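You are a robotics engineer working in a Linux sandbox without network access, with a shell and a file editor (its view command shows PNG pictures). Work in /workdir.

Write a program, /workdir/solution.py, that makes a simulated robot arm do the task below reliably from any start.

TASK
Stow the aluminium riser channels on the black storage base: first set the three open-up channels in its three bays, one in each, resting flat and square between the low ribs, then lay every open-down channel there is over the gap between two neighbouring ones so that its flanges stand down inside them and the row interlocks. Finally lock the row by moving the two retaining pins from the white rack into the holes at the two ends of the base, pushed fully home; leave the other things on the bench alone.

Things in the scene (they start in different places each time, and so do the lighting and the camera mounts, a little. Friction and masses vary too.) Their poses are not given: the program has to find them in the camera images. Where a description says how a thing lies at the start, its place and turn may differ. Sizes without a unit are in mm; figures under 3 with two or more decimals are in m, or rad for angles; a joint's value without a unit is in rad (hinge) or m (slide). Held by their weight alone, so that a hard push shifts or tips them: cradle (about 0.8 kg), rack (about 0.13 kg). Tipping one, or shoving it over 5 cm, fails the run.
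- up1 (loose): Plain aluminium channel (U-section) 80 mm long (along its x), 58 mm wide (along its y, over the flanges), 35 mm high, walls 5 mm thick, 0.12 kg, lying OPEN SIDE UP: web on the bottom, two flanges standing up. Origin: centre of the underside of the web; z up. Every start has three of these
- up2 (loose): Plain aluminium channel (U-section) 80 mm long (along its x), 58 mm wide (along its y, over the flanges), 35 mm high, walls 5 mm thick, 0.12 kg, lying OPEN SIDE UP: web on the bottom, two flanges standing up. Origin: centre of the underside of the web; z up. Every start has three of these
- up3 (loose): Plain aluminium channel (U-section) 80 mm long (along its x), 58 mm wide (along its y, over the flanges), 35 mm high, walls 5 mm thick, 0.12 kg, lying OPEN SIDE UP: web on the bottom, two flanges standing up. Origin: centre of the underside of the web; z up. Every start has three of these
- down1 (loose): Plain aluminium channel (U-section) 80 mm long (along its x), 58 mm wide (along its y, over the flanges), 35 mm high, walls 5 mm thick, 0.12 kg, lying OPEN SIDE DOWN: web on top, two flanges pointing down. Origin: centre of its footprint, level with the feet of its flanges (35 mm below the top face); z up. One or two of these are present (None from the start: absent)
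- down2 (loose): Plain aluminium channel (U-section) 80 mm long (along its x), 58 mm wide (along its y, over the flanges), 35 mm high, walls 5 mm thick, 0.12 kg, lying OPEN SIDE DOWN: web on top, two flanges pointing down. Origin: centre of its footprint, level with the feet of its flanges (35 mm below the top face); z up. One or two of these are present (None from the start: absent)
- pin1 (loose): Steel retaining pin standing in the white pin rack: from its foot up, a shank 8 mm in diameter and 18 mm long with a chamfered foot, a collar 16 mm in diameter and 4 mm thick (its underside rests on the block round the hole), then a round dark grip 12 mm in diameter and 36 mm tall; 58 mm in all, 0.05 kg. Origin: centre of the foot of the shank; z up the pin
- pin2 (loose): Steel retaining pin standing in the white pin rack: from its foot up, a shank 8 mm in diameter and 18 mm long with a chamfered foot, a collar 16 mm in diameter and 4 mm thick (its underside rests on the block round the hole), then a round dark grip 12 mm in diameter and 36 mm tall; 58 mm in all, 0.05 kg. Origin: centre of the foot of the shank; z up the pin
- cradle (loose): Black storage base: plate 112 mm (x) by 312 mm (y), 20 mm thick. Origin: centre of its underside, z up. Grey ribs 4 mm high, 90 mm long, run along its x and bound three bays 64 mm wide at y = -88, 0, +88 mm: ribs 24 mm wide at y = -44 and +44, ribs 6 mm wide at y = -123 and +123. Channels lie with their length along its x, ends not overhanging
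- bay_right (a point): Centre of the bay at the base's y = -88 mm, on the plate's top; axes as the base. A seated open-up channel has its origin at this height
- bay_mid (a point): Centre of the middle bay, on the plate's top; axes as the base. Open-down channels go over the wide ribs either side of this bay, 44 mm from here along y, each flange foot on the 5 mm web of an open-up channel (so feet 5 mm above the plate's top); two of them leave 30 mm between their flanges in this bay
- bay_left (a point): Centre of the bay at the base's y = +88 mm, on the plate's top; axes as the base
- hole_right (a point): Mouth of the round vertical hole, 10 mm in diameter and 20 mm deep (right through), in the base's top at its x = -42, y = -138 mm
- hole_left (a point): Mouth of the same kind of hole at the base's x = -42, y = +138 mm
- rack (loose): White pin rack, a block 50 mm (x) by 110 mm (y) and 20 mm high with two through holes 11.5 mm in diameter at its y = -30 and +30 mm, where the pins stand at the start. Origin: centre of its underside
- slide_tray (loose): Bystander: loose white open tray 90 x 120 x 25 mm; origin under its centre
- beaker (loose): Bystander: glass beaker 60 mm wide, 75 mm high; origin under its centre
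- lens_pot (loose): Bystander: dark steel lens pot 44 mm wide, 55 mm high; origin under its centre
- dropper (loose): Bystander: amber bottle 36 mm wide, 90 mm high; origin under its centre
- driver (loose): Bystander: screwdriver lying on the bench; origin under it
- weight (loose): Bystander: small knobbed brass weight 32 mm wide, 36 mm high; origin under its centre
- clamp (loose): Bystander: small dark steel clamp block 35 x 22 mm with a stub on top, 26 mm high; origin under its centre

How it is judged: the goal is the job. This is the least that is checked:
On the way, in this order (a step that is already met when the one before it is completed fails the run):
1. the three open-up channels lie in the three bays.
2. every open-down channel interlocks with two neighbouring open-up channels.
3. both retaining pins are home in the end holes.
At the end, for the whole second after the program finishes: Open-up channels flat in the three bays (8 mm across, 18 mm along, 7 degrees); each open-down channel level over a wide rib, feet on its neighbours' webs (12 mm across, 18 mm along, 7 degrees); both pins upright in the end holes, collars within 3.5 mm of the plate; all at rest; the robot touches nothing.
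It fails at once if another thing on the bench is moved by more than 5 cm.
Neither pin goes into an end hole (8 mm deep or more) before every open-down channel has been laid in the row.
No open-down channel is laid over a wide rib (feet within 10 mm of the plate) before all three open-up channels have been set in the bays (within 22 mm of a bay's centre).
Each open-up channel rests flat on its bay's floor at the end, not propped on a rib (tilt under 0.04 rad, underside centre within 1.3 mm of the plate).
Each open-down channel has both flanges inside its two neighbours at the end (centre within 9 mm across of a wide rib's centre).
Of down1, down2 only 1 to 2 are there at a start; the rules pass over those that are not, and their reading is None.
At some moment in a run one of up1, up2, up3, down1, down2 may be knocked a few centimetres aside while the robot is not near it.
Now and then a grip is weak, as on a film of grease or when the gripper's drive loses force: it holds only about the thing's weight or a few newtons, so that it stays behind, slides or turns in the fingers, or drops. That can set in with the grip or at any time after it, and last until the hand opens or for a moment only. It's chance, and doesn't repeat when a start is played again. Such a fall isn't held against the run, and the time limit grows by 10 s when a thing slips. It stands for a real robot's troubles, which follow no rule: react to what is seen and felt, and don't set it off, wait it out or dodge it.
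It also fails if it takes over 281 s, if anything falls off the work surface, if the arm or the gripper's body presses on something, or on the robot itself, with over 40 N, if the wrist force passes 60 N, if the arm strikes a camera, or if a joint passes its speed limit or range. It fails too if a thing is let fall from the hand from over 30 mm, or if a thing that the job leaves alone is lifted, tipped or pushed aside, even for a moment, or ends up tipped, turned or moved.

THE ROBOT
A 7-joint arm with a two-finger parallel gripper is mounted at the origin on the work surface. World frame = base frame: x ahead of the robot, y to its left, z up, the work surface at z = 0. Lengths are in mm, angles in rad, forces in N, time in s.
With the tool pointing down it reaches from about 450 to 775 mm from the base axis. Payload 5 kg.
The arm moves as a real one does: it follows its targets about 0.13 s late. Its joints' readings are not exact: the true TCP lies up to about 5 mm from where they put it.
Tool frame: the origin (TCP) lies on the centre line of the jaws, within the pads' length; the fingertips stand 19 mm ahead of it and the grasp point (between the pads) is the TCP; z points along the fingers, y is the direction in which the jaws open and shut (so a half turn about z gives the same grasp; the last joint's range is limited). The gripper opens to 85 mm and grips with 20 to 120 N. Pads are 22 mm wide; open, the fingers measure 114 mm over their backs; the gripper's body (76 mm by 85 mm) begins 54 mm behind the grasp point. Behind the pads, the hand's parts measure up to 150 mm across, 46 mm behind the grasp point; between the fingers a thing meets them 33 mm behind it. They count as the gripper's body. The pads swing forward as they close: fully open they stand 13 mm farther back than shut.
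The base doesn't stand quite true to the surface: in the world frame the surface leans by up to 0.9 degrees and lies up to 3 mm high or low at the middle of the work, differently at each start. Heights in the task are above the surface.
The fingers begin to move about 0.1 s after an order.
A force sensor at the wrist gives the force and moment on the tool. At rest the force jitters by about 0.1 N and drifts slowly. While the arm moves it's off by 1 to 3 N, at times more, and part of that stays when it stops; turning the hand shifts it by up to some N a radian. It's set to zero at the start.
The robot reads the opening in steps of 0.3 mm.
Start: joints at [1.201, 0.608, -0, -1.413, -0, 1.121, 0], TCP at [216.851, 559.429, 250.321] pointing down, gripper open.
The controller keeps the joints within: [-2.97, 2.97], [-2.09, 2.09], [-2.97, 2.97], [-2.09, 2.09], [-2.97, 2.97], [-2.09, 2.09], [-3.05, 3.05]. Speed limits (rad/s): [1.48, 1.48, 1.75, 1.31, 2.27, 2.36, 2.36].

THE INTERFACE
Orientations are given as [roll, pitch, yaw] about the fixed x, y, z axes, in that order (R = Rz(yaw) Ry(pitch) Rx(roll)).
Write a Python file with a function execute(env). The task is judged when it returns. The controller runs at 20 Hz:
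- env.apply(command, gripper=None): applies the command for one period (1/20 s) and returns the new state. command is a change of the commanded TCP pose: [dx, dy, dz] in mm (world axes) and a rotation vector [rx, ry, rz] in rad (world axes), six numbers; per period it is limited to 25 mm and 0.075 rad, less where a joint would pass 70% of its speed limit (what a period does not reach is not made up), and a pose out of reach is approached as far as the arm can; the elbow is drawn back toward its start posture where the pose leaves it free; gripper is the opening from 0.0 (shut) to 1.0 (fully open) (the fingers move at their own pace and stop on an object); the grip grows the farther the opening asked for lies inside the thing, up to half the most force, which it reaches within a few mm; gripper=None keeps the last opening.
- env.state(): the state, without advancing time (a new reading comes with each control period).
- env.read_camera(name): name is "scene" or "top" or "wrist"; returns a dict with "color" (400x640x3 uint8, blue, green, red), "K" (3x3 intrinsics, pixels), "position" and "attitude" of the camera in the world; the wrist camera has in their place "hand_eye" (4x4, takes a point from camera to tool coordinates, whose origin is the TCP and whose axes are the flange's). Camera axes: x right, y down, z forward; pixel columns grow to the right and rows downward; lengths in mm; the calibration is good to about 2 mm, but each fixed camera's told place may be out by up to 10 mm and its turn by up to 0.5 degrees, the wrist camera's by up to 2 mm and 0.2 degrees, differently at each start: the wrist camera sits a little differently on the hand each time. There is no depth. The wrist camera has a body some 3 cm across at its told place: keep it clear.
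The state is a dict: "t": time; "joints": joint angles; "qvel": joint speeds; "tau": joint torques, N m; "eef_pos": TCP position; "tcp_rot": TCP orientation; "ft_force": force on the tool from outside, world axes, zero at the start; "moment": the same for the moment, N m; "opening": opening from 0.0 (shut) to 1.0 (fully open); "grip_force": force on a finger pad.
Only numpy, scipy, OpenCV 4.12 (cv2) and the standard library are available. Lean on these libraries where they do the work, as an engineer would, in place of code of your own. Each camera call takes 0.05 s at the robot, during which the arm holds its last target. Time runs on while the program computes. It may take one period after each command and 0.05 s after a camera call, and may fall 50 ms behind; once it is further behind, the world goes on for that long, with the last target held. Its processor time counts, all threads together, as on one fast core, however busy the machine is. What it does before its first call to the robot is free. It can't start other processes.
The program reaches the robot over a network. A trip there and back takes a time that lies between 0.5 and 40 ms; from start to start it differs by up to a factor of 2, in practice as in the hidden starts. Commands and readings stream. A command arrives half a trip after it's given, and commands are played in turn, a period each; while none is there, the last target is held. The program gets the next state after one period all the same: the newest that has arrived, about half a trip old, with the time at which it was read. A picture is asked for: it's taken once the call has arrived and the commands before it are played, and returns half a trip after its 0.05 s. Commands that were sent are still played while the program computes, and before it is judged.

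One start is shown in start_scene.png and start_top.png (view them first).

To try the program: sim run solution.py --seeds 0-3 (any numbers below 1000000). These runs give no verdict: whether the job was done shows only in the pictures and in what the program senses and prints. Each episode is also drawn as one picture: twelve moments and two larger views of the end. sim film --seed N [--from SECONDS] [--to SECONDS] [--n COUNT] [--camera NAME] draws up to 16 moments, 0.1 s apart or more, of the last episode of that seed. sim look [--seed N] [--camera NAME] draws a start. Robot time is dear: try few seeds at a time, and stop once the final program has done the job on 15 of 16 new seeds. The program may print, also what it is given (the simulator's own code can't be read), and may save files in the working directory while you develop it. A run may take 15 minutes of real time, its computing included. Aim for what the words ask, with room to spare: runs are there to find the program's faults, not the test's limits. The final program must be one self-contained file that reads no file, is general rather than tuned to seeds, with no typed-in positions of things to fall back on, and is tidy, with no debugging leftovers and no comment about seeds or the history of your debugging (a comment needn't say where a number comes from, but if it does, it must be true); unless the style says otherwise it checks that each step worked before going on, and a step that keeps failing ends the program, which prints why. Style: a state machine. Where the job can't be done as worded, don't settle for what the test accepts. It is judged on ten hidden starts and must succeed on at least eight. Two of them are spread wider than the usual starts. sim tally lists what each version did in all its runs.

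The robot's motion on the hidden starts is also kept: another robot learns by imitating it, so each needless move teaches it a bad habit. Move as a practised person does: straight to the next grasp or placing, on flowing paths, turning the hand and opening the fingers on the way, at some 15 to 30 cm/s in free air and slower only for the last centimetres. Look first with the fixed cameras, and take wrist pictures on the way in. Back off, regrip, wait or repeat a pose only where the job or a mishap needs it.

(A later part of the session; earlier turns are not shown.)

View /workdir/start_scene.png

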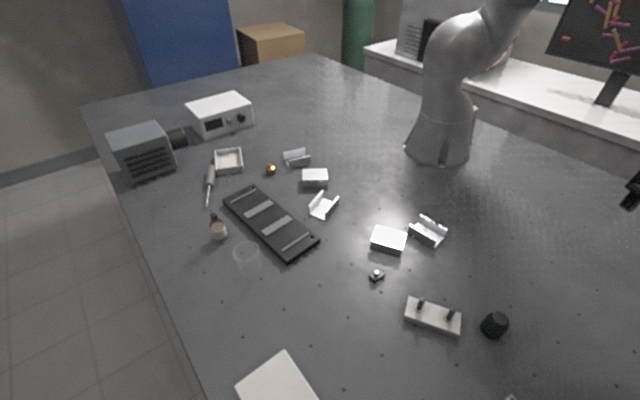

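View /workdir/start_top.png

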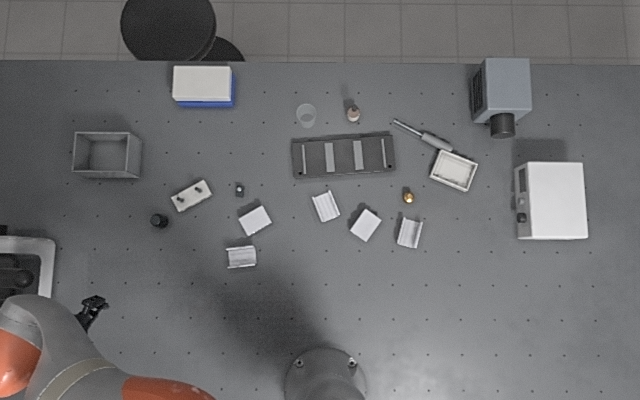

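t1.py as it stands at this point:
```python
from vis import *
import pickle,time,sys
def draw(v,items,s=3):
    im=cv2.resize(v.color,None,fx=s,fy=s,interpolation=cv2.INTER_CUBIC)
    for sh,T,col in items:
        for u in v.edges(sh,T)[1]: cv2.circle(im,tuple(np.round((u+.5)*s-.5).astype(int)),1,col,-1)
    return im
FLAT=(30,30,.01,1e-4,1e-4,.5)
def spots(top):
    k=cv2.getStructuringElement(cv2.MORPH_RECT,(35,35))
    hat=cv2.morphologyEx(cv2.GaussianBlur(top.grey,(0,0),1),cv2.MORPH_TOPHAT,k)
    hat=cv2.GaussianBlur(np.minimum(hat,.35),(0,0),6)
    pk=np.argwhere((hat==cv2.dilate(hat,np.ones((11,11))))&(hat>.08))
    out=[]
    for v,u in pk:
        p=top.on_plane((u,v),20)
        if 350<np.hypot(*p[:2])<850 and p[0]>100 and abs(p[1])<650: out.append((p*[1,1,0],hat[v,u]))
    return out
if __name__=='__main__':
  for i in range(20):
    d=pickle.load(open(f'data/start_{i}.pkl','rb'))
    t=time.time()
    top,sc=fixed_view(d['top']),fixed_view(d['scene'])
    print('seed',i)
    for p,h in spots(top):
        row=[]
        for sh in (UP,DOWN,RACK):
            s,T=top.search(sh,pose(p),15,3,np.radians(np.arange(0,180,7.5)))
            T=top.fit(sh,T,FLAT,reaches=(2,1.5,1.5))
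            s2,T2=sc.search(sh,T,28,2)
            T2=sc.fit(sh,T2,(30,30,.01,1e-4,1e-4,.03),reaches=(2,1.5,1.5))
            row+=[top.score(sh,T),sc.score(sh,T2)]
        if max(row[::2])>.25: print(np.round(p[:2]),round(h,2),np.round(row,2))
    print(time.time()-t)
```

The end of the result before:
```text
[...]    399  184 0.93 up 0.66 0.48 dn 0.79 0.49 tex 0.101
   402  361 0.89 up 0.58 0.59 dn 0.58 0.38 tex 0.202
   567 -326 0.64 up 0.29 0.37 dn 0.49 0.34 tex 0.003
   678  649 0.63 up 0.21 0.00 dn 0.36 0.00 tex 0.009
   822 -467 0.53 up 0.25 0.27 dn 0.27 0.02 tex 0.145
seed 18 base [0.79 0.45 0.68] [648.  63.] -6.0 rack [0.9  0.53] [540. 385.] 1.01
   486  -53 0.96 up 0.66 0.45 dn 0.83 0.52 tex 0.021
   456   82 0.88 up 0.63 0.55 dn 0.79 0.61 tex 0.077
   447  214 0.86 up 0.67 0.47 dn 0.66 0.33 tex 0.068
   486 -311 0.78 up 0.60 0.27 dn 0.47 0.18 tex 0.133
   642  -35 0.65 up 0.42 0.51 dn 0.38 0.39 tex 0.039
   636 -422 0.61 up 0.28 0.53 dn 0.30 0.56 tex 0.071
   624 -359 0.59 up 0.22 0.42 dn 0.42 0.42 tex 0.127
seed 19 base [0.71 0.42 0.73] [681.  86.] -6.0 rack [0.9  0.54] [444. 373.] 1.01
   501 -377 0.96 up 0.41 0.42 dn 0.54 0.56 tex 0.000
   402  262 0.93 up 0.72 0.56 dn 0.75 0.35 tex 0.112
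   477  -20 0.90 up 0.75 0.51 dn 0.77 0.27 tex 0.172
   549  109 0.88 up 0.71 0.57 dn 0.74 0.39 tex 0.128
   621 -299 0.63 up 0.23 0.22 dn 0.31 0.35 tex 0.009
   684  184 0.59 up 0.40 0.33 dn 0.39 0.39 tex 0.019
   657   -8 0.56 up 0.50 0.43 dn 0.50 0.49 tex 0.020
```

```bash
cd /workdir; cat > exp_body.py <<'E'
import pickle,time
def execute(env):
    log=[];pics=[]
    s=env.state(); cmd=np.r_[s['eef_pos'],s['tcp_rot'][2]]
    def tick(q,g=None):
        nonlocal cmd,s
        d=q-cmd; s=env.apply([*d[:3],0,0,d[3]],g); cmd=q.copy(); log.append((cmd.copy(),s))
    def pic(tag):
        nonlocal s
        s0=s; c=env.read_camera('wrist'); s=env.state(); pics.append((tag,len(log),s0,s,c))
        return View(c['color'],c['K'],pose(s['eef_pos'],rot=rpy(s['tcp_rot']))@c['hand_eye'])
    def go(q,T,g=None,shots=(),hold=8):
        a=cmd.copy();q=np.array(q,float);n=int(T*20)
        for i in range(1,n+1):
            tick(a+(q-a)*(1-np.cos(np.pi*i/n))/2,g)
            if n-i in shots: pic('mv')
        for i in range(hold): tick(q,g)
    def touch(v,lim=6):
        f0=s['ft_force'][2]
        for i in range(100):
            tick(cmd-[0,0,v/20,0])
            if s['ft_force'][2]-f0>lim: break
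        for i in range(8): tick(cmd)
    top=fixed_view(env.read_camera('top'))
    AREA=((150,850),(-620,620));half=np.radians(np.arange(0,180,7.5))
    B=find_outlines(top,[(0,0,112,312,-.5)]+[(0,y,90,w,1) for y,w in ((-123,6),(-44,24),(44,24),(123,6))],22,np.radians(np.arange(-20,20,4)),2,AREA)[0][1]
    R=find_outlines(top,[(0,0,50,110,1),(0,30,14,14,-1),(0,-30,14,14,-1)],20,half,2,AREA)[0][1]
    C=[T for _,T in find_outlines(top,[(0,0,80,60,1)],28,half,4,AREA) if texture(top,T)>.05][0]
    S=(30,30,8,.01,.01,.2)
    C=pose(C[:3,3],wrap(yaw_of(C),np.pi))
    go([*C[:2,3],120,yaw_of(C)],4,70/85,(20,15,10,6,2)); v=pic('up')
    C=v.fit(UP,v.search(UP,C,30,3,np.radians([-6,-3,0,3,6]))[1],S); print(C.round(2),v.score(UP,C))
    go([*C[:2,3],C[2,3]+30,yaw_of(C)],1,shots=(14,10,6)); pic('pre')
    go(cmd,.1,48/85,hold=15); pic('held')
    go(cmd+[0,0,80,0],.8)
    go([*B[:2,3],115,yaw_of(B)],2.5,shots=(20,15,10,6,2)); v=pic('base')
    B=v.fit(BASE,v.search(BASE,B,30,3,np.radians([-4,-2,0,2,4]))[1],S); print(B.round(2),v.score(BASE,B))
    go([*B[:2,3],B[2,3]+58,yaw_of(B)],1,shots=(10,)); touch(10); pic('placed')
    go(cmd,.1,68/85,hold=10)
    go(cmd+[0,0,80,0],1,shots=(12,6)); pic('after')
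    R=pose(R[:3,3],wrap(yaw_of(R),np.pi))
    P=apply(R,(0,30,0))
    go([*P[:2],130,yaw_of(B)+np.pi/2],3,30/85,(15,6)); v=pic('rack')
    R=v.fit(RACK,v.search(RACK,R,30,3,np.radians([-6,-3,0,3,6]))[1],S); print(R.round(2),v.score(RACK,R))
    P=apply(R,(0,30,2))
    go([*P[:2],P[2]+48,cmd[3]],1,shots=(12,6)); pic('prepin')
    go(cmd,.1,0,hold=15); go(cmd+[0,0,70,0],1); pic('pin')
    H=apply(B,(-42,138,20))
    go([*H[:2],H[2]+95,cmd[3]],2);pic('hole47')
    go([*H[:2],H[2]+78,cmd[3]],.5);pic('hole30')
    go([*H[:2],H[2]+56,cmd[3]],.5);pic('hole8')
    touch(10);pic('in')
    pickle.dump((log,pics,C,B,R),open('data/exp.pkl','wb'))
E
cat vis.py exp_body.py > exp.py; sim run exp.py --seeds 1; ls pics
```

```text
seed 1: ran (32.79 s, 0.67 s of it while the program computed)
  peaks (forces smoothed over 0.04 s; joint_speed as a share of its limit): {'wrist_N': 28.56, 'joint_speed': 0.34}
  printed:
    [[  0.8    0.6    0.   413.6 ]
     [ -0.6    0.8   -0.   253.71]
     [ -0.     0.     1.     4.13]
     [  0.     0.     0.     1.  ]] 0.8216444849967957
    [[ 9.900e-01 -1.400e-01 -0.000e+00  6.179e+02]
     [ 1.400e-01  9.900e-01 -0.000e+00 -4.869e+01]
     [ 0.000e+00  0.000e+00  1.000e+00  2.360e+00]
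     [ 0.000e+00  0.000e+00  0.000e+00  1.000e+00]] 0.8143243789672852
    [[ 8.6000e-01  5.0000e-01 -0.0000e+00  5.8287e+02]
     [-5.0000e-01  8.6000e-01  0.0000e+00  2.4474e+02]
     [ 0.0000e+00 -0.0000e+00  1.0000e+00  1.1820e+01]
     [ 0.0000e+00  0.0000e+00  0.0000e+00  1.0000e+00]] 0.6034969091415405
seed 1 drawn, picture: /workdir/pics/film_22_1.png
1 run
film_22_1.png
look_1.png
look_10.png
look_11.png
look_12.png
look_2.png
look_3.png
look_4.png
look_5.png
look_6.png
look_7.png
look_8.png
look_9.png
```

```bash
cd /workdir; cat > t3.py <<'E'
from t1 import *
np.set_printoptions(suppress=True,precision=2,linewidth=160)
log,pics,C,B,R=pickle.load(open('data/exp.pkl','rb'))
ims=[]
def view(p): 
    tag,n,s0,s,c=p; H=pose(s['eef_pos'],rot=rpy(s['tcp_rot']))
    return View(c['color'],c['K'],H@c['hand_eye'],[(hand_shape(s['opening']*85),H)])
if __name__=='__main__':
  for p in pics:
    if p[0] in('mv','pre'):continue
    v=view(p)
    it={'up':[(UP,C,(0,0,255))],'base':[(BASE,B,(0,0,255))],'rack':[(RACK,R,(0,0,255))]}.get(p[0],[])
    ims.append(draw(v,it,1)); cv2.putText(ims[-1],p[0],(5,20),0,.7,(0,255,0))
  cv2.imwrite('m1.png',np.vstack([np.hstack(ims[i:i+3]) for i in (0,3,6,9)]))
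  for p in pics: print(p[0],p[1],round(p[2]['t'],3),round(p[3]['t'],3),round(log[min(p[1],len(log)-1)][1]['t'],3),p[3]['eef_pos'])
  def show(a,b,k=1):
    for c,s in log[a:b:k]: print('%.2f'%s['t'],c[:3],s['eef_pos']-c[:3],s['ft_force'],'%.1f %.1f'%(s['opening']*85,s['grip_force']))
  n={p[0]:p[1] for p in pics}
  show(35,90,6);print();show(n['pre'],n['held']);print();show(n['placed']-16,n['placed']+12);print();show(n['in']-16,n['in'])
E
python3 t3.py
```

View /workdir/m1.png

```text
mv 60 3.717 3.775 3.825 [376.59 311.09 141.51]
mv 65 4.025 4.075 4.125 [388.82 291.93 133.11]
mv 70 4.325 4.383 4.433 [398.73 276.45 126.33]
mv 74 4.583 4.633 4.683 [403.93 268.36 122.79]
mv 78 4.833 4.892 4.942 [407.11 263.38 120.61]
up 88 5.392 5.442 5.492 [408. 262. 120.]
mv 94 5.742 5.8 5.85 [408.87 260.87 107.86]
mv 98 6.0 6.05 6.1 [410.33 258.79  85.96]
mv 102 6.25 6.308 6.358 [412.01 256.16  59.27]
pre 116 7.008 7.058 7.108 [413.6  253.72  34.13]
held 133 7.908 7.958 8.008 [413.62 253.73  34.14]
mv 187 10.658 10.717 10.767 [534.18  74.17 114.67]
mv 192 10.967 11.017 11.067 [561.62  33.13 114.8 ]
mv 197 11.267 11.325 11.375 [585.46  -2.64 114.9 ]
mv 201 11.525 11.575 11.625 [598.49 -22.21 114.96]
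mv 205 11.775 11.833 11.883 [606.69 -34.57 114.98]
base 215 12.333 12.383 12.433 [609.01 -37.99 115.  ]
mv 225 12.883 12.942 12.992 [612.63 -42.34  92.87]
placed 291 16.242 16.292 16.342 [617.9  -48.69  40.37]
mv 311 17.292 17.35 17.4 [617.62 -48.67  60.99]
mv 317 17.65 17.7 17.75 [617.72 -48.68  95.69]
after 331 18.4 18.45 18.5 [617.64 -48.67 120.05]
mv 376 20.7 20.758 20.808 [598.16 225.38 128.36]
mv 385 21.208 21.258 21.308 [594.94 269.29 129.62]
rack 399 21.958 22.017 22.067 [594.   281.98 130.  ]
mv 407 22.417 22.467 22.517 [595.07 279.16 112.82]
mv 413 22.767 22.825 22.875 [596.81 273.99  81.88]
prepin 427 23.525 23.575 23.625 [598.01 270.65  61.82]
pin 472 25.825 25.883 25.933 [597.99 270.65 131.79]
hole47 520 28.283 28.333 28.383 [557.1   82.13 117.34]
hole30 538 29.233 29.292 29.342 [557.1   82.13 100.34]
hole8 556 30.192 30.242 30.292 [557.12  82.14  78.37]
in 580 31.442 31.492 31.442 [557.45  82.17  71.06]
2.52 [297.47 433.98 195.35] [-8.62 13.63  5.92] [-0.63  0.4   1.18] 70.1 0.0
2.82 [319.92 399.05 180.05] [-8.83 13.96  6.06] [-1.14 -0.21  0.74] 70.1 0.0
3.12 [341.96 364.76 165.02] [-8.55 13.54  5.88] [ 0.1  -0.1   0.23] 70.1 0.0
3.42 [362.36 333.01 151.11] [-7.82 12.34  5.37] [0.05 0.65 0.54] 70.1 0.0
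3.72 [380.01 305.56 139.08] [-6.63 10.47  4.57] [-0.88  0.39 -0.09] 70.1 0.0
4.12 [393.92 283.91 129.6 ] [-3.49  5.44  2.4 ] [-1.12 -0.18  0.03] 70.1 0.0
4.48 [403.32 269.28 123.19] [-2.64  4.12  1.78] [-1.27  0.86  0.29] 70.1 0.0
4.83 [407.71 262.46 120.2 ] [-1.17  1.84  0.81] [-0.96  0.66  0.42] 70.1 0.0
5.19 [408. 262. 120.] [-0.02  0.03  0.01] [-1.15  0.7   0.54] 70.1 0.0
5.54 [408.14 261.8  117.9 ] [-0.1   0.19  1.91] [-0.75  0.97  1.  ] 70.1 0.0

7.11 [413.6  253.71  34.13] [ 0.01 -0.    0.  ] [-0.87  0.92  0.26] 70.1 0.0
7.16 [413.6  253.71  34.13] [0.   0.   0.01] [-0.9   0.74 -0.09] 70.1 0.0
7.21 [413.6  253.71  34.13] [-0.  0.  0.] [-0.96  0.6   0.09] 64.1 0.0
7.26 [413.6  253.71  34.13] [-0.01 -0.02 -0.  ] [-0.58  1.04 39.15] 57.3 24.7
7.31 [413.6  253.71  34.13] [0.18 0.1  0.33] [-2.72 -0.45 18.65] 56.5 61.2
7.36 [413.6  253.71  34.13] [0.18 0.09 0.32] [-3.1  -0.8  18.74] 56.5 61.1
7.41 [413.6  253.71  34.13] [0.19 0.09 0.33] [-2.97 -0.79 18.78] 56.5 61.1
7.46 [413.6  253.71  34.13] [0.19 0.09 0.32] [-0.15  0.64  5.91] 56.5 65.7
7.51 [413.6  253.71  34.13] [0.19 0.1  0.21] [-1.17  0.44  8.18] 56.5 66.2
7.56 [413.6  253.71  34.13] [0.08 0.04 0.09] [-1.22  0.45 -0.9 ] 57.3 13.7
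7.61 [413.6  253.71  34.13] [0.02 0.   0.02] [-0.87  0.94 -0.  ] 57.6 3.9
7.66 [413.6  253.71  34.13] [0.02 0.02 0.01] [-1.13  0.86  0.4 ] 57.6 3.0
7.71 [413.6  253.71  34.13] [0.03 0.01 0.01] [-0.74  0.96  0.24] 57.6 2.8
7.76 [413.6  253.71  34.13] [0.03 0.02 0.02] [-0.77  0.69  0.07] 57.6 2.8
7.81 [413.6  253.71  34.13] [0.02 0.02 0.01] [-0.67  0.88  0.15] 57.6 2.8
7.86 [413.6  253.71  34.13] [0.02 0.01 0.01] [-0.64  0.7   0.12] 57.6 2.8
7.91 [413.6  253.71  34.13] [0.03 0.01 0.01] [-0.62  0.79  0.15] 57.6 2.8

15.49 [617.9  -48.69  43.86] [0.   0.   1.19] [-0.55 -0.14  0.12] 47.9 0.0
15.54 [617.9  -48.69  43.36] [0.01 0.01 1.2 ] [-0.67  0.03 -0.11] 47.9 0.0
15.59 [617.9  -48.69  42.86] [0.01 0.   1.2 ] [-0.9  -0.07 -0.22] 47.9 0.0
15.64 [617.9  -48.69  42.36] [0.   0.   1.19] [-1.06 -0.15 -0.29] 47.9 0.0
15.69 [617.9  -48.69  41.86] [0.   0.01 1.2 ] [-0.73  0.12 -0.28] 47.9 0.0
15.74 [617.9  -48.69  41.36] [0.   0.   1.19] [-1.03  0.47 -0.13] 47.9 0.0
15.79 [617.9  -48.69  40.86] [0.03 0.   1.23] [-1.47  0.32  5.56] 47.9 3.0
15.84 [617.9  -48.69  40.36] [0.11 0.02 1.4 ] [-3.1   0.13 12.09] 47.9 6.2
15.89 [617.9  -48.69  40.36] [ 0.13 -0.07  0.87] [-0.64  0.23 -0.48] 47.9 0.0
15.94 [617.9  -48.69  40.36] [ 0.02 -0.02  0.39] [-0.92  0.15 -0.2 ] 47.9 0.0
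15.99 [617.9  -48.69  40.36] [-0.01  0.01  0.17] [-1.08  0.01 -0.07] 47.9 0.0
16.04 [617.9  -48.69  40.36] [-0.01  0.    0.07] [-1.29  0.11 -0.12] 47.9 0.0
16.09 [617.9  -48.69  40.36] [-0.    0.    0.03] [-1.28 -0.04  0.02] 47.9 0.0
16.14 [617.9  -48.69  40.36] [-0.    0.01  0.02] [-1.19  0.01  0.04] 47.9 0.0
16.19 [617.9  -48.69  40.36] [0.   0.   0.01] [-1.05 -0.05  0.15] 47.9 0.0
16.24 [617.9  -48.69  40.36] [0.   0.   0.01] [-1.3   0.02  0.32] 47.9 0.0
16.34 [617.9  -48.69  40.36] [ 0.   -0.    0.01] [-1.12 -0.07  0.08] 47.9 0.0
16.39 [617.9  -48.69  40.36] [-0.    0.   -0.01] [-1.26  0.08  0.08] 47.9 0.0
16.44 [617.9  -48.69  40.36] [-0.08 -0.02 -0.09] [-0.37  2.48 -6.52] 53.5 46.1
16.49 [617.9  -48.69  40.36] [-0.24  0.02 -0.23] [-1.12  0.05 -7.75] 55.0 60.9
16.54 [617.9  -48.69  40.36] [-0.27  0.02 -0.28] [-1.2   0.08 -7.54] 55.3 60.9
16.59 [617.9  -48.69  40.36] [-0.28  0.02 -0.29] [-1.04  0.1  -7.66] 55.3 60.9
16.64 [617.9  -48.69  40.36] [-0.28  0.02 -0.29] [-0.82  0.16 -7.65] 55.3 60.9
16.69 [617.9  -48.69  40.36] [-0.28  0.02 -0.29] [-1.05  0.07 -7.48] 55.3 60.9
16.74 [617.9  -48.69  40.36] [-0.28  0.02 -0.29] [-0.93  0.2  -7.56] 55.3 61.0
16.79 [617.9  -48.69  40.36] [-0.28  0.02 -0.3 ] [-1.17  0.23 -7.58] 55.3 61.0
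16.84 [617.9  -48.69  40.36] [-0.27  0.03 -0.29] [-1.11  0.08 -7.67] 55.3 61.0
16.89 [617.9  -48.69  40.36] [-0.28  0.02 -0.3 ] [-0.98  0.24 -7.6 ] 55.3 61.0

30.69 [557.11  82.13  73.85] [ 0.   -0.    1.21] [0.12 0.84 0.71] 11.5 6.6
30.74 [557.11  82.13  73.35] [0.   0.01 1.21] [0.09 0.9  0.6 ] 11.5 6.6
30.79 [557.11  82.13  72.85] [0.01 0.   1.22] [0.17 0.49 1.09] 11.5 6.6
30.84 [557.11  82.13  72.35] [ 0.  -0.   1.2] [0.51 0.65 0.85] 11.5 6.6
30.89 [557.11  82.13  71.85] [-0.   -0.    1.21] [0.29 0.62 0.99] 11.5 6.6
30.94 [557.11  82.13  71.35] [-0.   0.   1.2] [0.38 0.5  0.38] 11.5 6.6
30.99 [557.11  82.13  70.85] [-0.    0.01  1.21] [0.51 0.08 0.77] 11.5 6.6
31.04 [557.11  82.13  70.35] [0.07 0.01 1.33] [-1.75  0.02 13.2 ] 10.1 59.9
31.09 [557.11  82.13  70.35] [0.19 0.01 1.06] [-2.67  0.08 21.41] 10.1 60.8
31.14 [557.11  82.13  70.35] [0.27 0.03 0.88] [-3.84 -0.13 25.26] 10.1 61.2
31.19 [557.11  82.13  70.35] [0.31 0.04 0.8 ] [-4.06 -0.12 26.96] 10.1 61.4
31.24 [557.11  82.13  70.35] [0.32 0.06 0.75] [-4.39 -0.23 27.7 ] 10.1 61.5
31.29 [557.11  82.13  70.35] [0.33 0.05 0.73] [-4.46 -0.34 28.04] 10.1 61.5
31.34 [557.11  82.13  70.35] [0.35 0.04 0.72] [-4.57 -0.3  28.17] 10.1 61.5
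31.39 [557.11  82.13  70.35] [0.35 0.05 0.73] [-4.56 -0.19 28.06] 10.1 61.5
31.44 [557.11  82.13  70.35] [0.34 0.04 0.72] [-4.41 -0.34 28.11] 10.1 61.5
```

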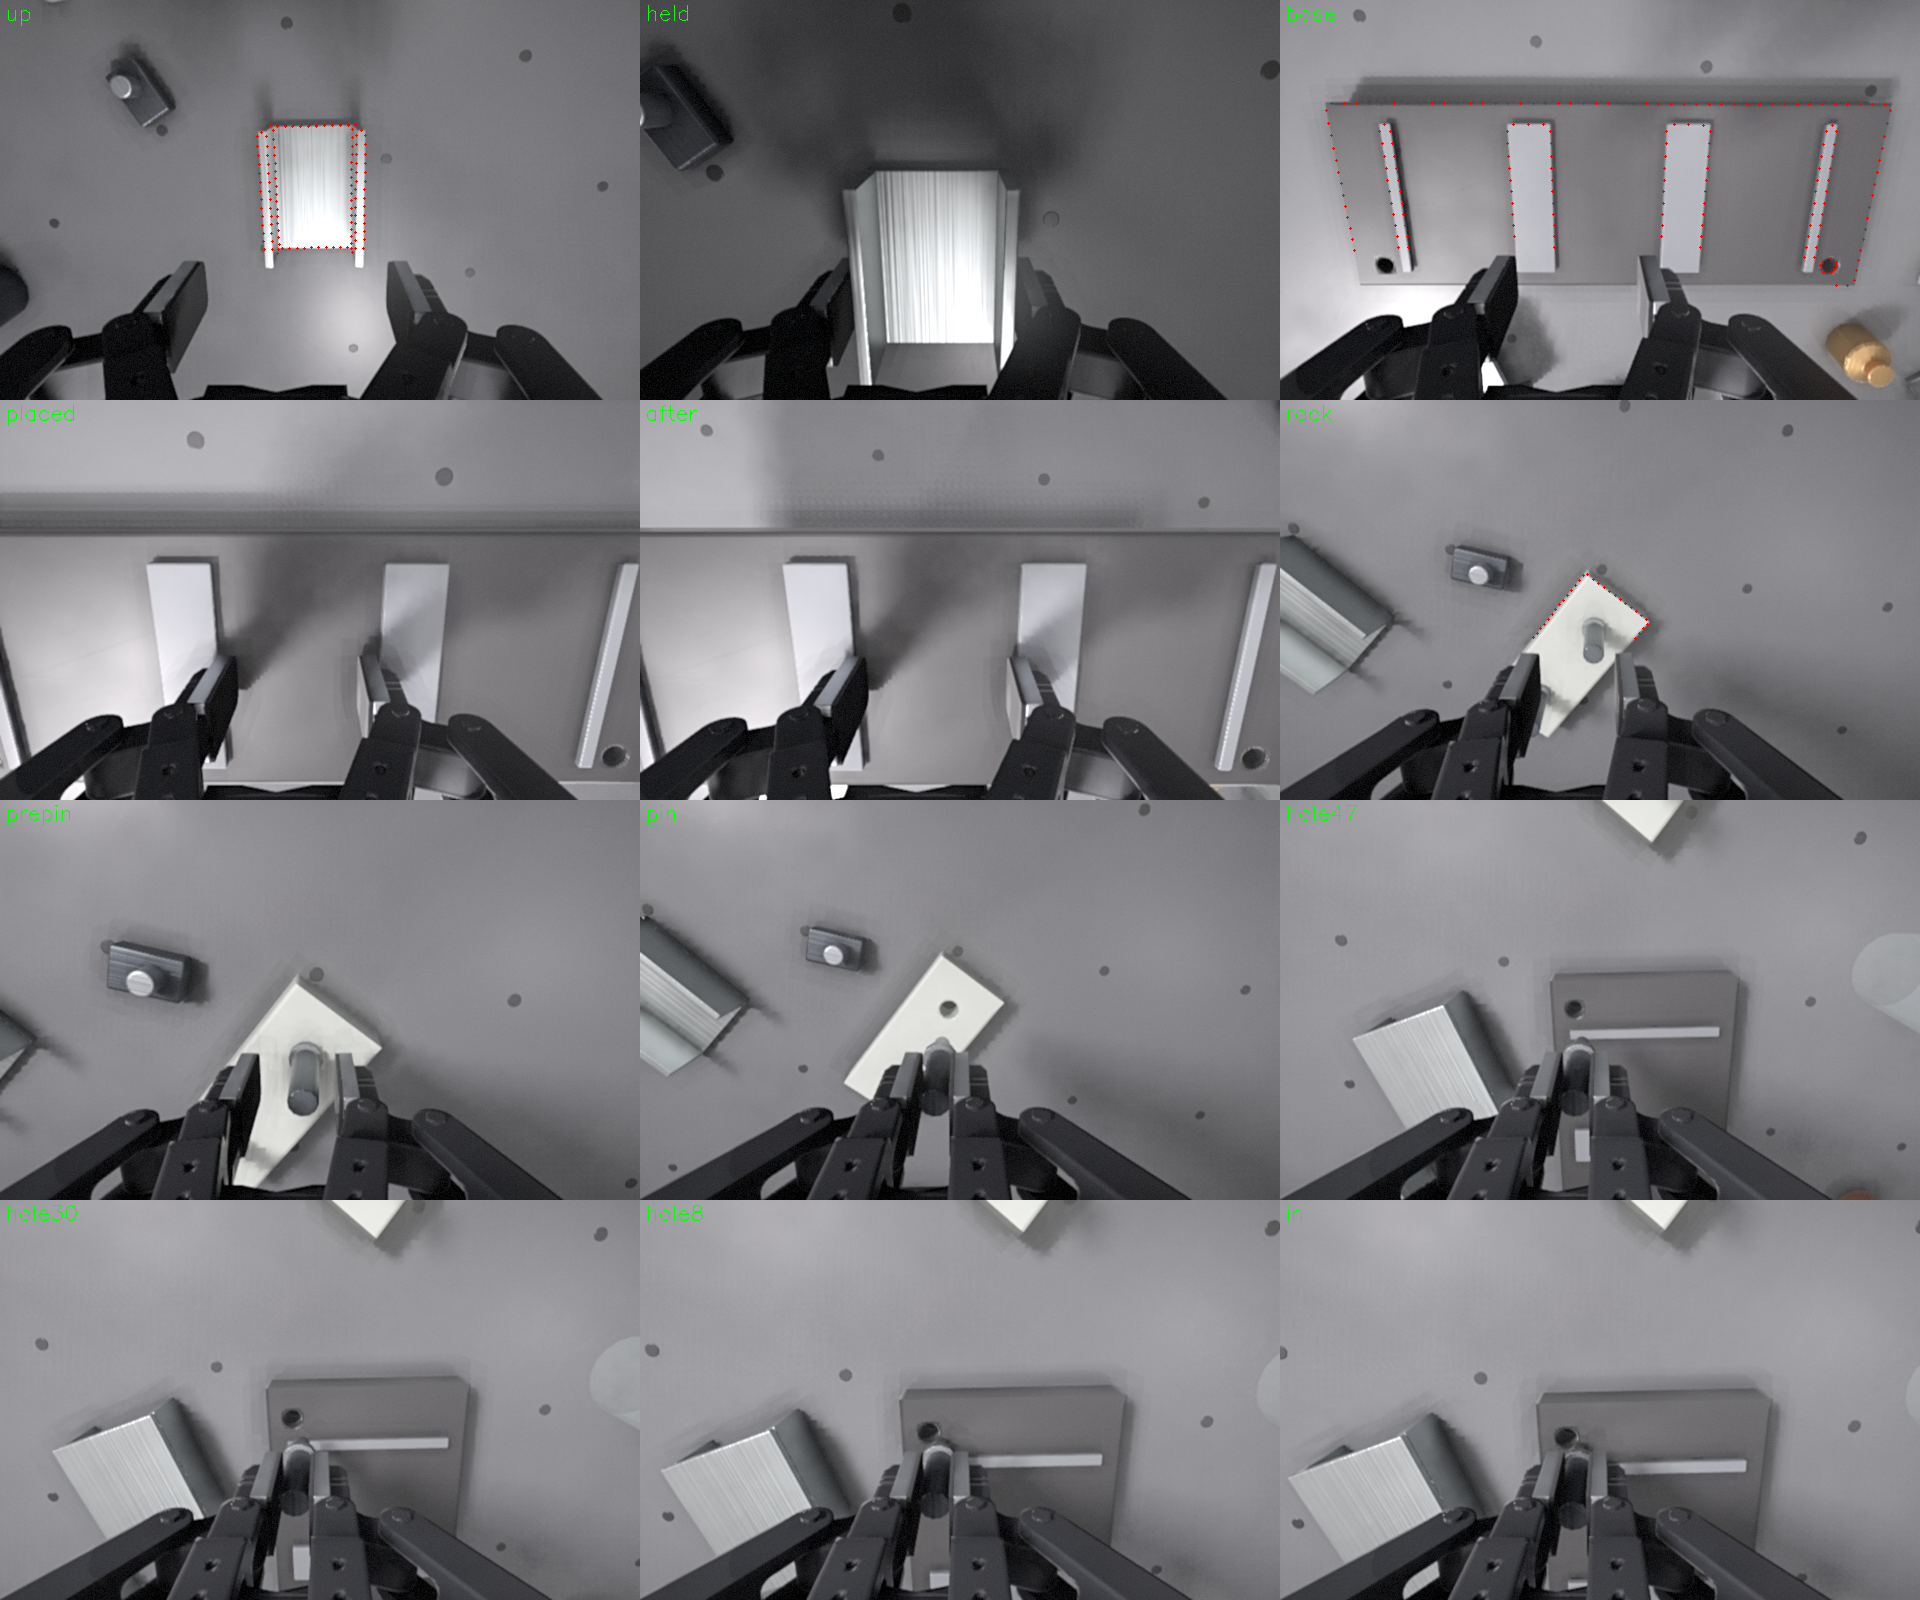

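```bash
cd /workdir; cat > t4.py <<'E'
from t3 import *
last=None
for c,s in log:
    k=(round(s['opening']*85),round(s['grip_force']/4))
    if k!=last: print('%.2f'%s['t'],s['eef_pos'],s['ft_force'],'%.1f %.1f'%(s['opening']*85,s['grip_force']))
    last=k
S=(30,30,8,.01,.01,.2)
st=sorted([s for c,s in log]+[p[3] for p in pics],key=lambda s:s['t'])
ts=np.array([s['t'] for s in st]);P=np.array([s['eef_pos'] for s in st])
for lo,hi,sh,T0 in((0,10,UP,C),(11,18,BASE,B)):
  for p in pics[lo:hi]:
    v=view(p);t=time.time();T=v.search(sh,T0,15,3)[1];t1=time.time();T=v.fit(sh,T,S);t2=time.time()
    tt=p[3]['t'];vel=np.array([np.interp(tt,ts,P[:,i])-np.interp(tt-.05,ts,P[:,i]) for i in range(3)])*20
    e=T[:3,3]-T0[:3,3]
    print(p[0],e,vel,'lag %.3f'%(e@vel/(vel@vel+1e-9)),round(tt-p[2]['t'],3),round(v.score(sh,T),2),np.degrees(rotvec(T[:3,:3])),round(t1-t,3),round(t2-t1,3))
cv2.imwrite('m1.png',np.vstack([np.hstack([cv2.resize(pics[i][4]['color'][170:330,220:380],None,fx=4,fy=4,interpolation=cv2.INTER_CUBIC) for i in r]) for r in((-9,-7,-6),(-5,-4,-3))]))
E
python3 t4.py
```

View /workdir/m1.png

```text
0.77 [216.85 559.43 250.32] [0.06 0.17 0.05] 85.1 0.0
0.87 [216.98 559.25 250.25] [-0.16  0.26  0.1 ] 79.5 0.0
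0.92 [217.16 558.95 250.11] [-0.23  0.57  0.21] 72.7 0.0
0.97 [217.49 558.43 249.87] [-0.14  0.82  0.1 ] 70.1 0.0
7.21 [413.6  253.72  34.13] [-0.96  0.6   0.09] 64.1 0.0
7.26 [413.59 253.7   34.13] [-0.58  1.04 39.15] 57.3 24.7
7.31 [413.78 253.81  34.46] [-2.72 -0.45 18.65] 56.5 61.2
7.46 [413.78 253.8   34.45] [-0.15  0.64  5.91] 56.5 65.7
7.51 [413.79 253.81  34.34] [-1.17  0.44  8.18] 56.5 66.2
7.56 [413.68 253.76  34.21] [-1.22  0.45 -0.9 ] 57.3 13.7
7.61 [413.62 253.72  34.15] [-0.87  0.94 -0.  ] 57.6 3.9
8.26 [413.52 253.69  45.05] [-1.53  0.23 -1.25] 57.6 1.8
8.36 [413.56 253.72  56.96] [-1.73  0.27 -0.76] 53.5 0.0
8.41 [413.61 253.75  64.01] [-0.53  0.63 -0.14] 48.2 0.0
15.79 [617.93 -48.69  42.09] [-1.47  0.32  5.56] 47.9 3.0
15.84 [618.01 -48.68  41.76] [-3.1   0.13 12.09] 47.9 6.2
15.89 [618.03 -48.76  41.23] [-0.64  0.23 -0.48] 47.9 0.0
16.44 [617.81 -48.71  40.27] [-0.37  2.48 -6.52] 53.5 46.1
16.49 [617.66 -48.67  40.14] [-1.12  0.05 -7.75] 55.0 60.9
18.65 [617.57 -47.72 120.08] [-0.24 -0.63 -8.69] 54.1 32.2
18.70 [617.6  -46.73 120.24] [-0.31 -0.42  0.18] 47.3 0.0
18.75 [617.62 -45.32 120.41] [-0.4  -0.59  0.28] 39.9 0.0
18.80 [617.51 -43.47 120.51] [-0.2  -0.27 -0.12] 32.5 0.0
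18.85 [617.35 -41.17 120.58] [-0.11 -0.02  0.35] 30.2 0.0
23.73 [598.   270.65  61.82] [ 0.63  0.61 -0.06] 24.2 0.0
23.77 [598.01 270.65  61.81] [1.51 0.88 0.21] 16.8 0.1
23.82 [598.03 270.67  61.83] [0.69 0.23 3.33] 9.8 49.9
23.88 [598.04 270.67  61.88] [0.6  0.64 1.99] 9.5 58.5
24.57 [597.98 270.63  62.49] [ 0.95  0.45 -1.14] 10.9 17.8
24.62 [597.95 270.62  63.61] [ 0.76  0.79 -1.56] 11.5 8.2
31.04 [557.18  82.14  71.68] [-1.75  0.02 13.2 ] 10.1 59.9
mv [ 0.48 -5.12 -1.47] [ 55.12 -84.63 -36.75] lag 0.044 0.058 0.66 [  0.31   0.11 -38.31] 0.006 0.005
mv [ 1.19 -3.83 -0.62] [ 44.15 -68.85 -29.8 ] lag 0.044 0.05 0.74 [  0.28   0.14 -37.89] 0.004 0.003
mv [ 1.03 -2.92 -0.57] [ 31.54 -49.52 -21.54] lag 0.048 0.058 0.79 [  0.16   0.23 -37.84] 0.003 0.003
mv [ 0.85 -1.84 -0.4 ] [ 21.   -32.95 -14.24] lag 0.049 0.05 0.81 [  0.21   0.24 -37.32] 0.003 0.003
mv [ 0.54 -1.03  0.19] [  9.92 -15.62  -6.8 ] lag 0.052 0.058 0.83 [  0.19   0.26 -37.07] 0.003 0.003
up [ 0.02 -0.    0.38] [-0.14  0.12 -0.11] lag -1.034 0.05 0.83 [  0.2    0.27 -36.79] 0.003 0.003
mv [ 0.44 -0.61 -3.88] [  4.62  -7.81 -76.67] lag 0.051 0.058 0.83 [  0.17   0.24 -36.76] 0.003 0.003
mv [ 0.64 -3.44  9.  ] [   6.98  -11.82 -118.32] lag -0.072 0.05 0.6 [  0.31   0.12 -37.24] 0.003 0.003
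mv [ 0.77 -3.97  7.02] [   6.13  -11.78 -114.1 ] lag -0.057 0.058 0.56 [  0.27   0.18 -36.96] 0.004 0.003
pre [ 0.33 -0.25  0.6 ] [ 0.    0.06 -0.17] lag -3.531 0.05 0.66 [  0.     0.21 -36.79] 0.003 0.003
mv [ 9.68 -5.55 -0.05] [ 115.24 -173.16    0.53] lag 0.048 0.058 0.79 [ 0.04 -0.04  9.35] 0.004 0.003
mv [ 7.63 -5.72  0.02] [ 101.89 -153.14    0.38] lag 0.049 0.05 0.82 [0.02 0.03 9.21] 0.004 0.003
mv [ 5.2  -4.91  0.03] [  77.72 -117.42    0.18] lag 0.049 0.058 0.83 [0.01 0.14 8.96] 0.003 0.004
mv [ 2.59 -3.77 -0.03] [ 53.28 -80.3    0.31] lag 0.047 0.05 0.86 [0.03 0.05 8.65] 0.003 0.004
mv [ 0.96 -2.34  0.06] [ 26.01 -39.4    0.07] lag 0.052 0.058 0.86 [0.03 0.04 8.37] 0.004 0.003
base [-0.53 -0.11  0.06] [-0.01 -0.   -0.01] lag 14.962 0.05 0.86 [0.03 0.04 8.02] 0.004 0.004
mv [-0.04 -1.06 -4.41] [ 11.79 -14.71 -77.18] lag 0.056 0.058 0.86 [0.02 0.08 7.96] 0.003 0.003
```

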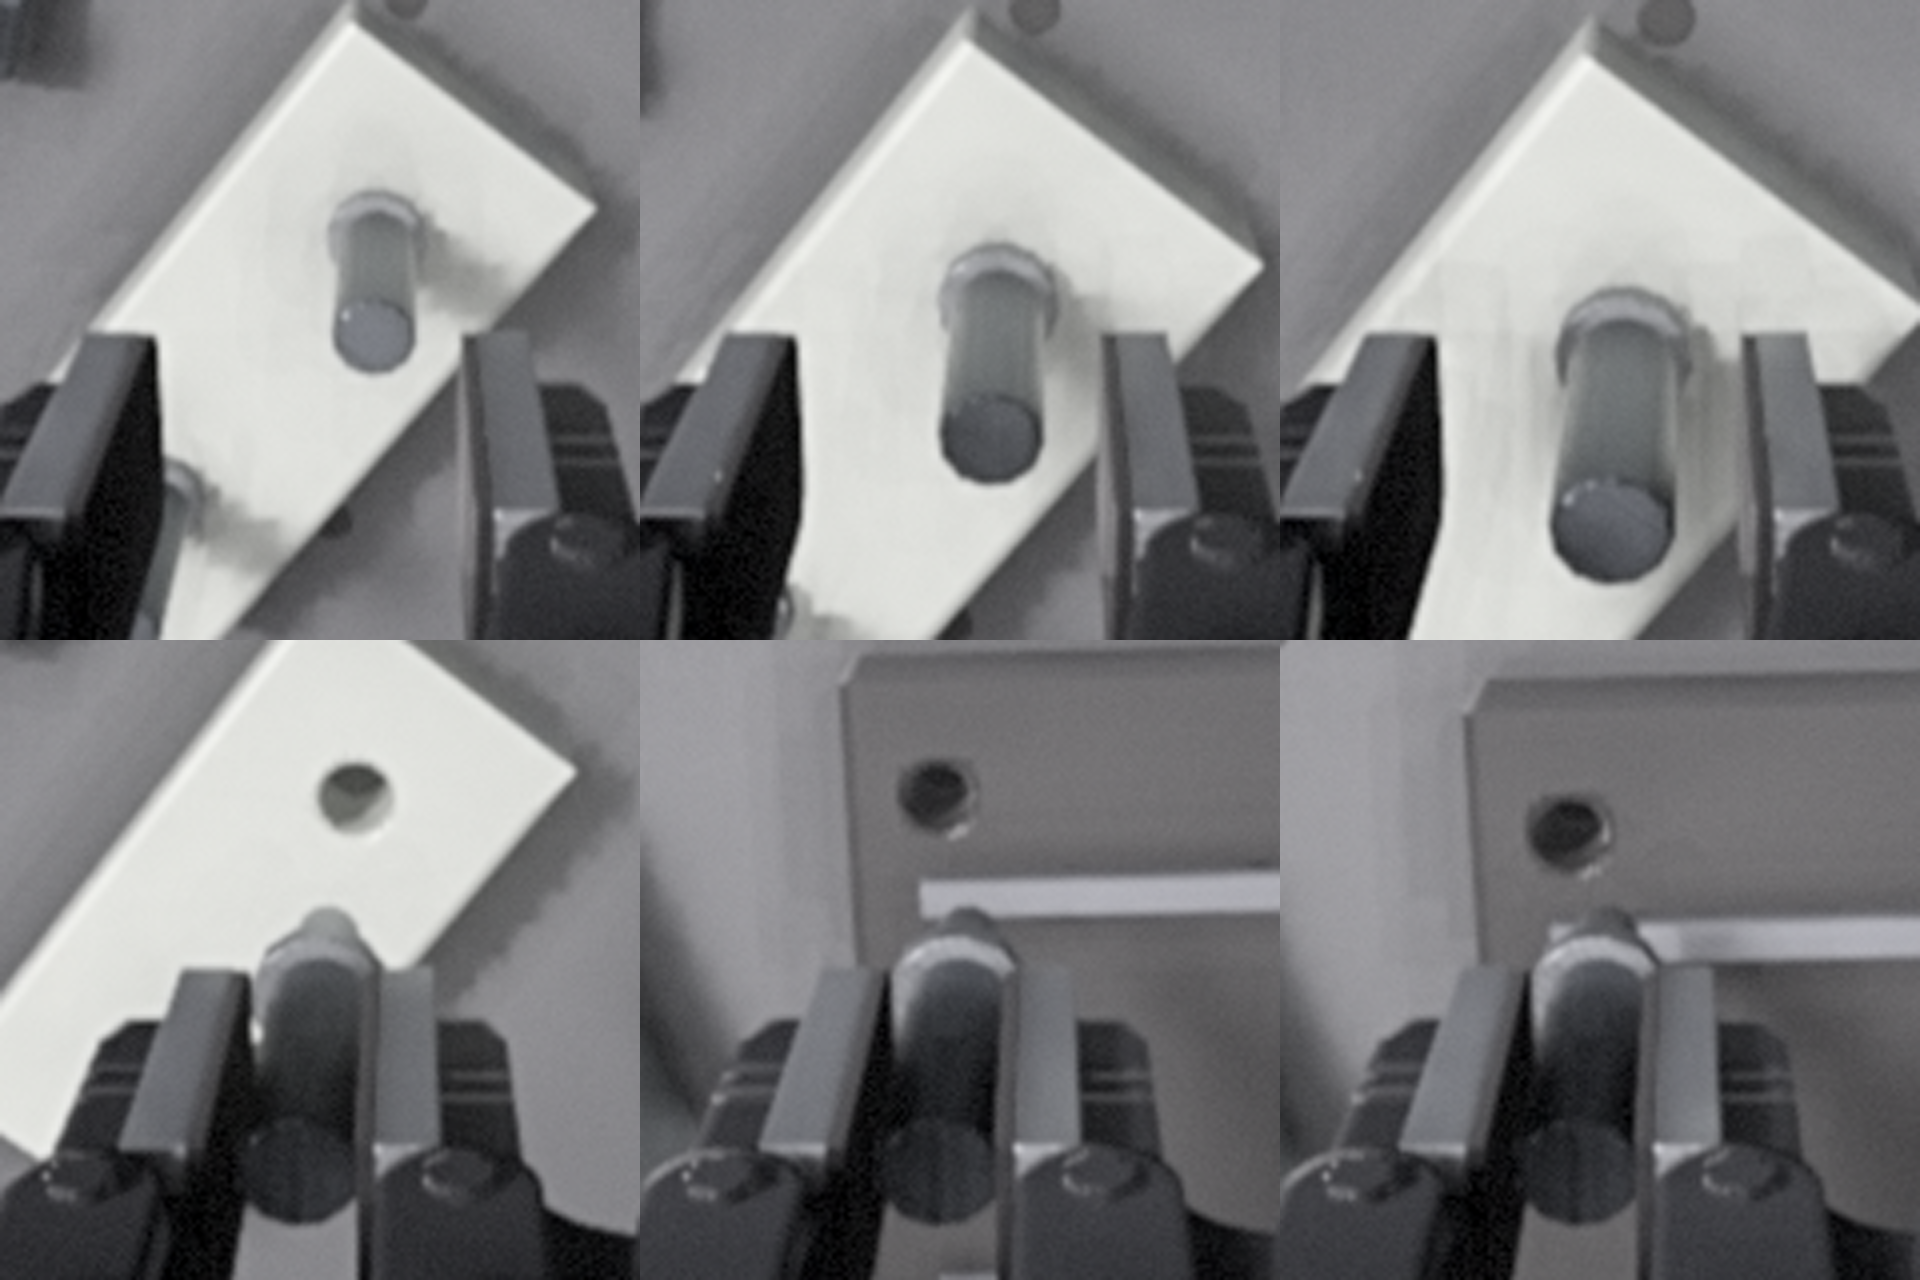

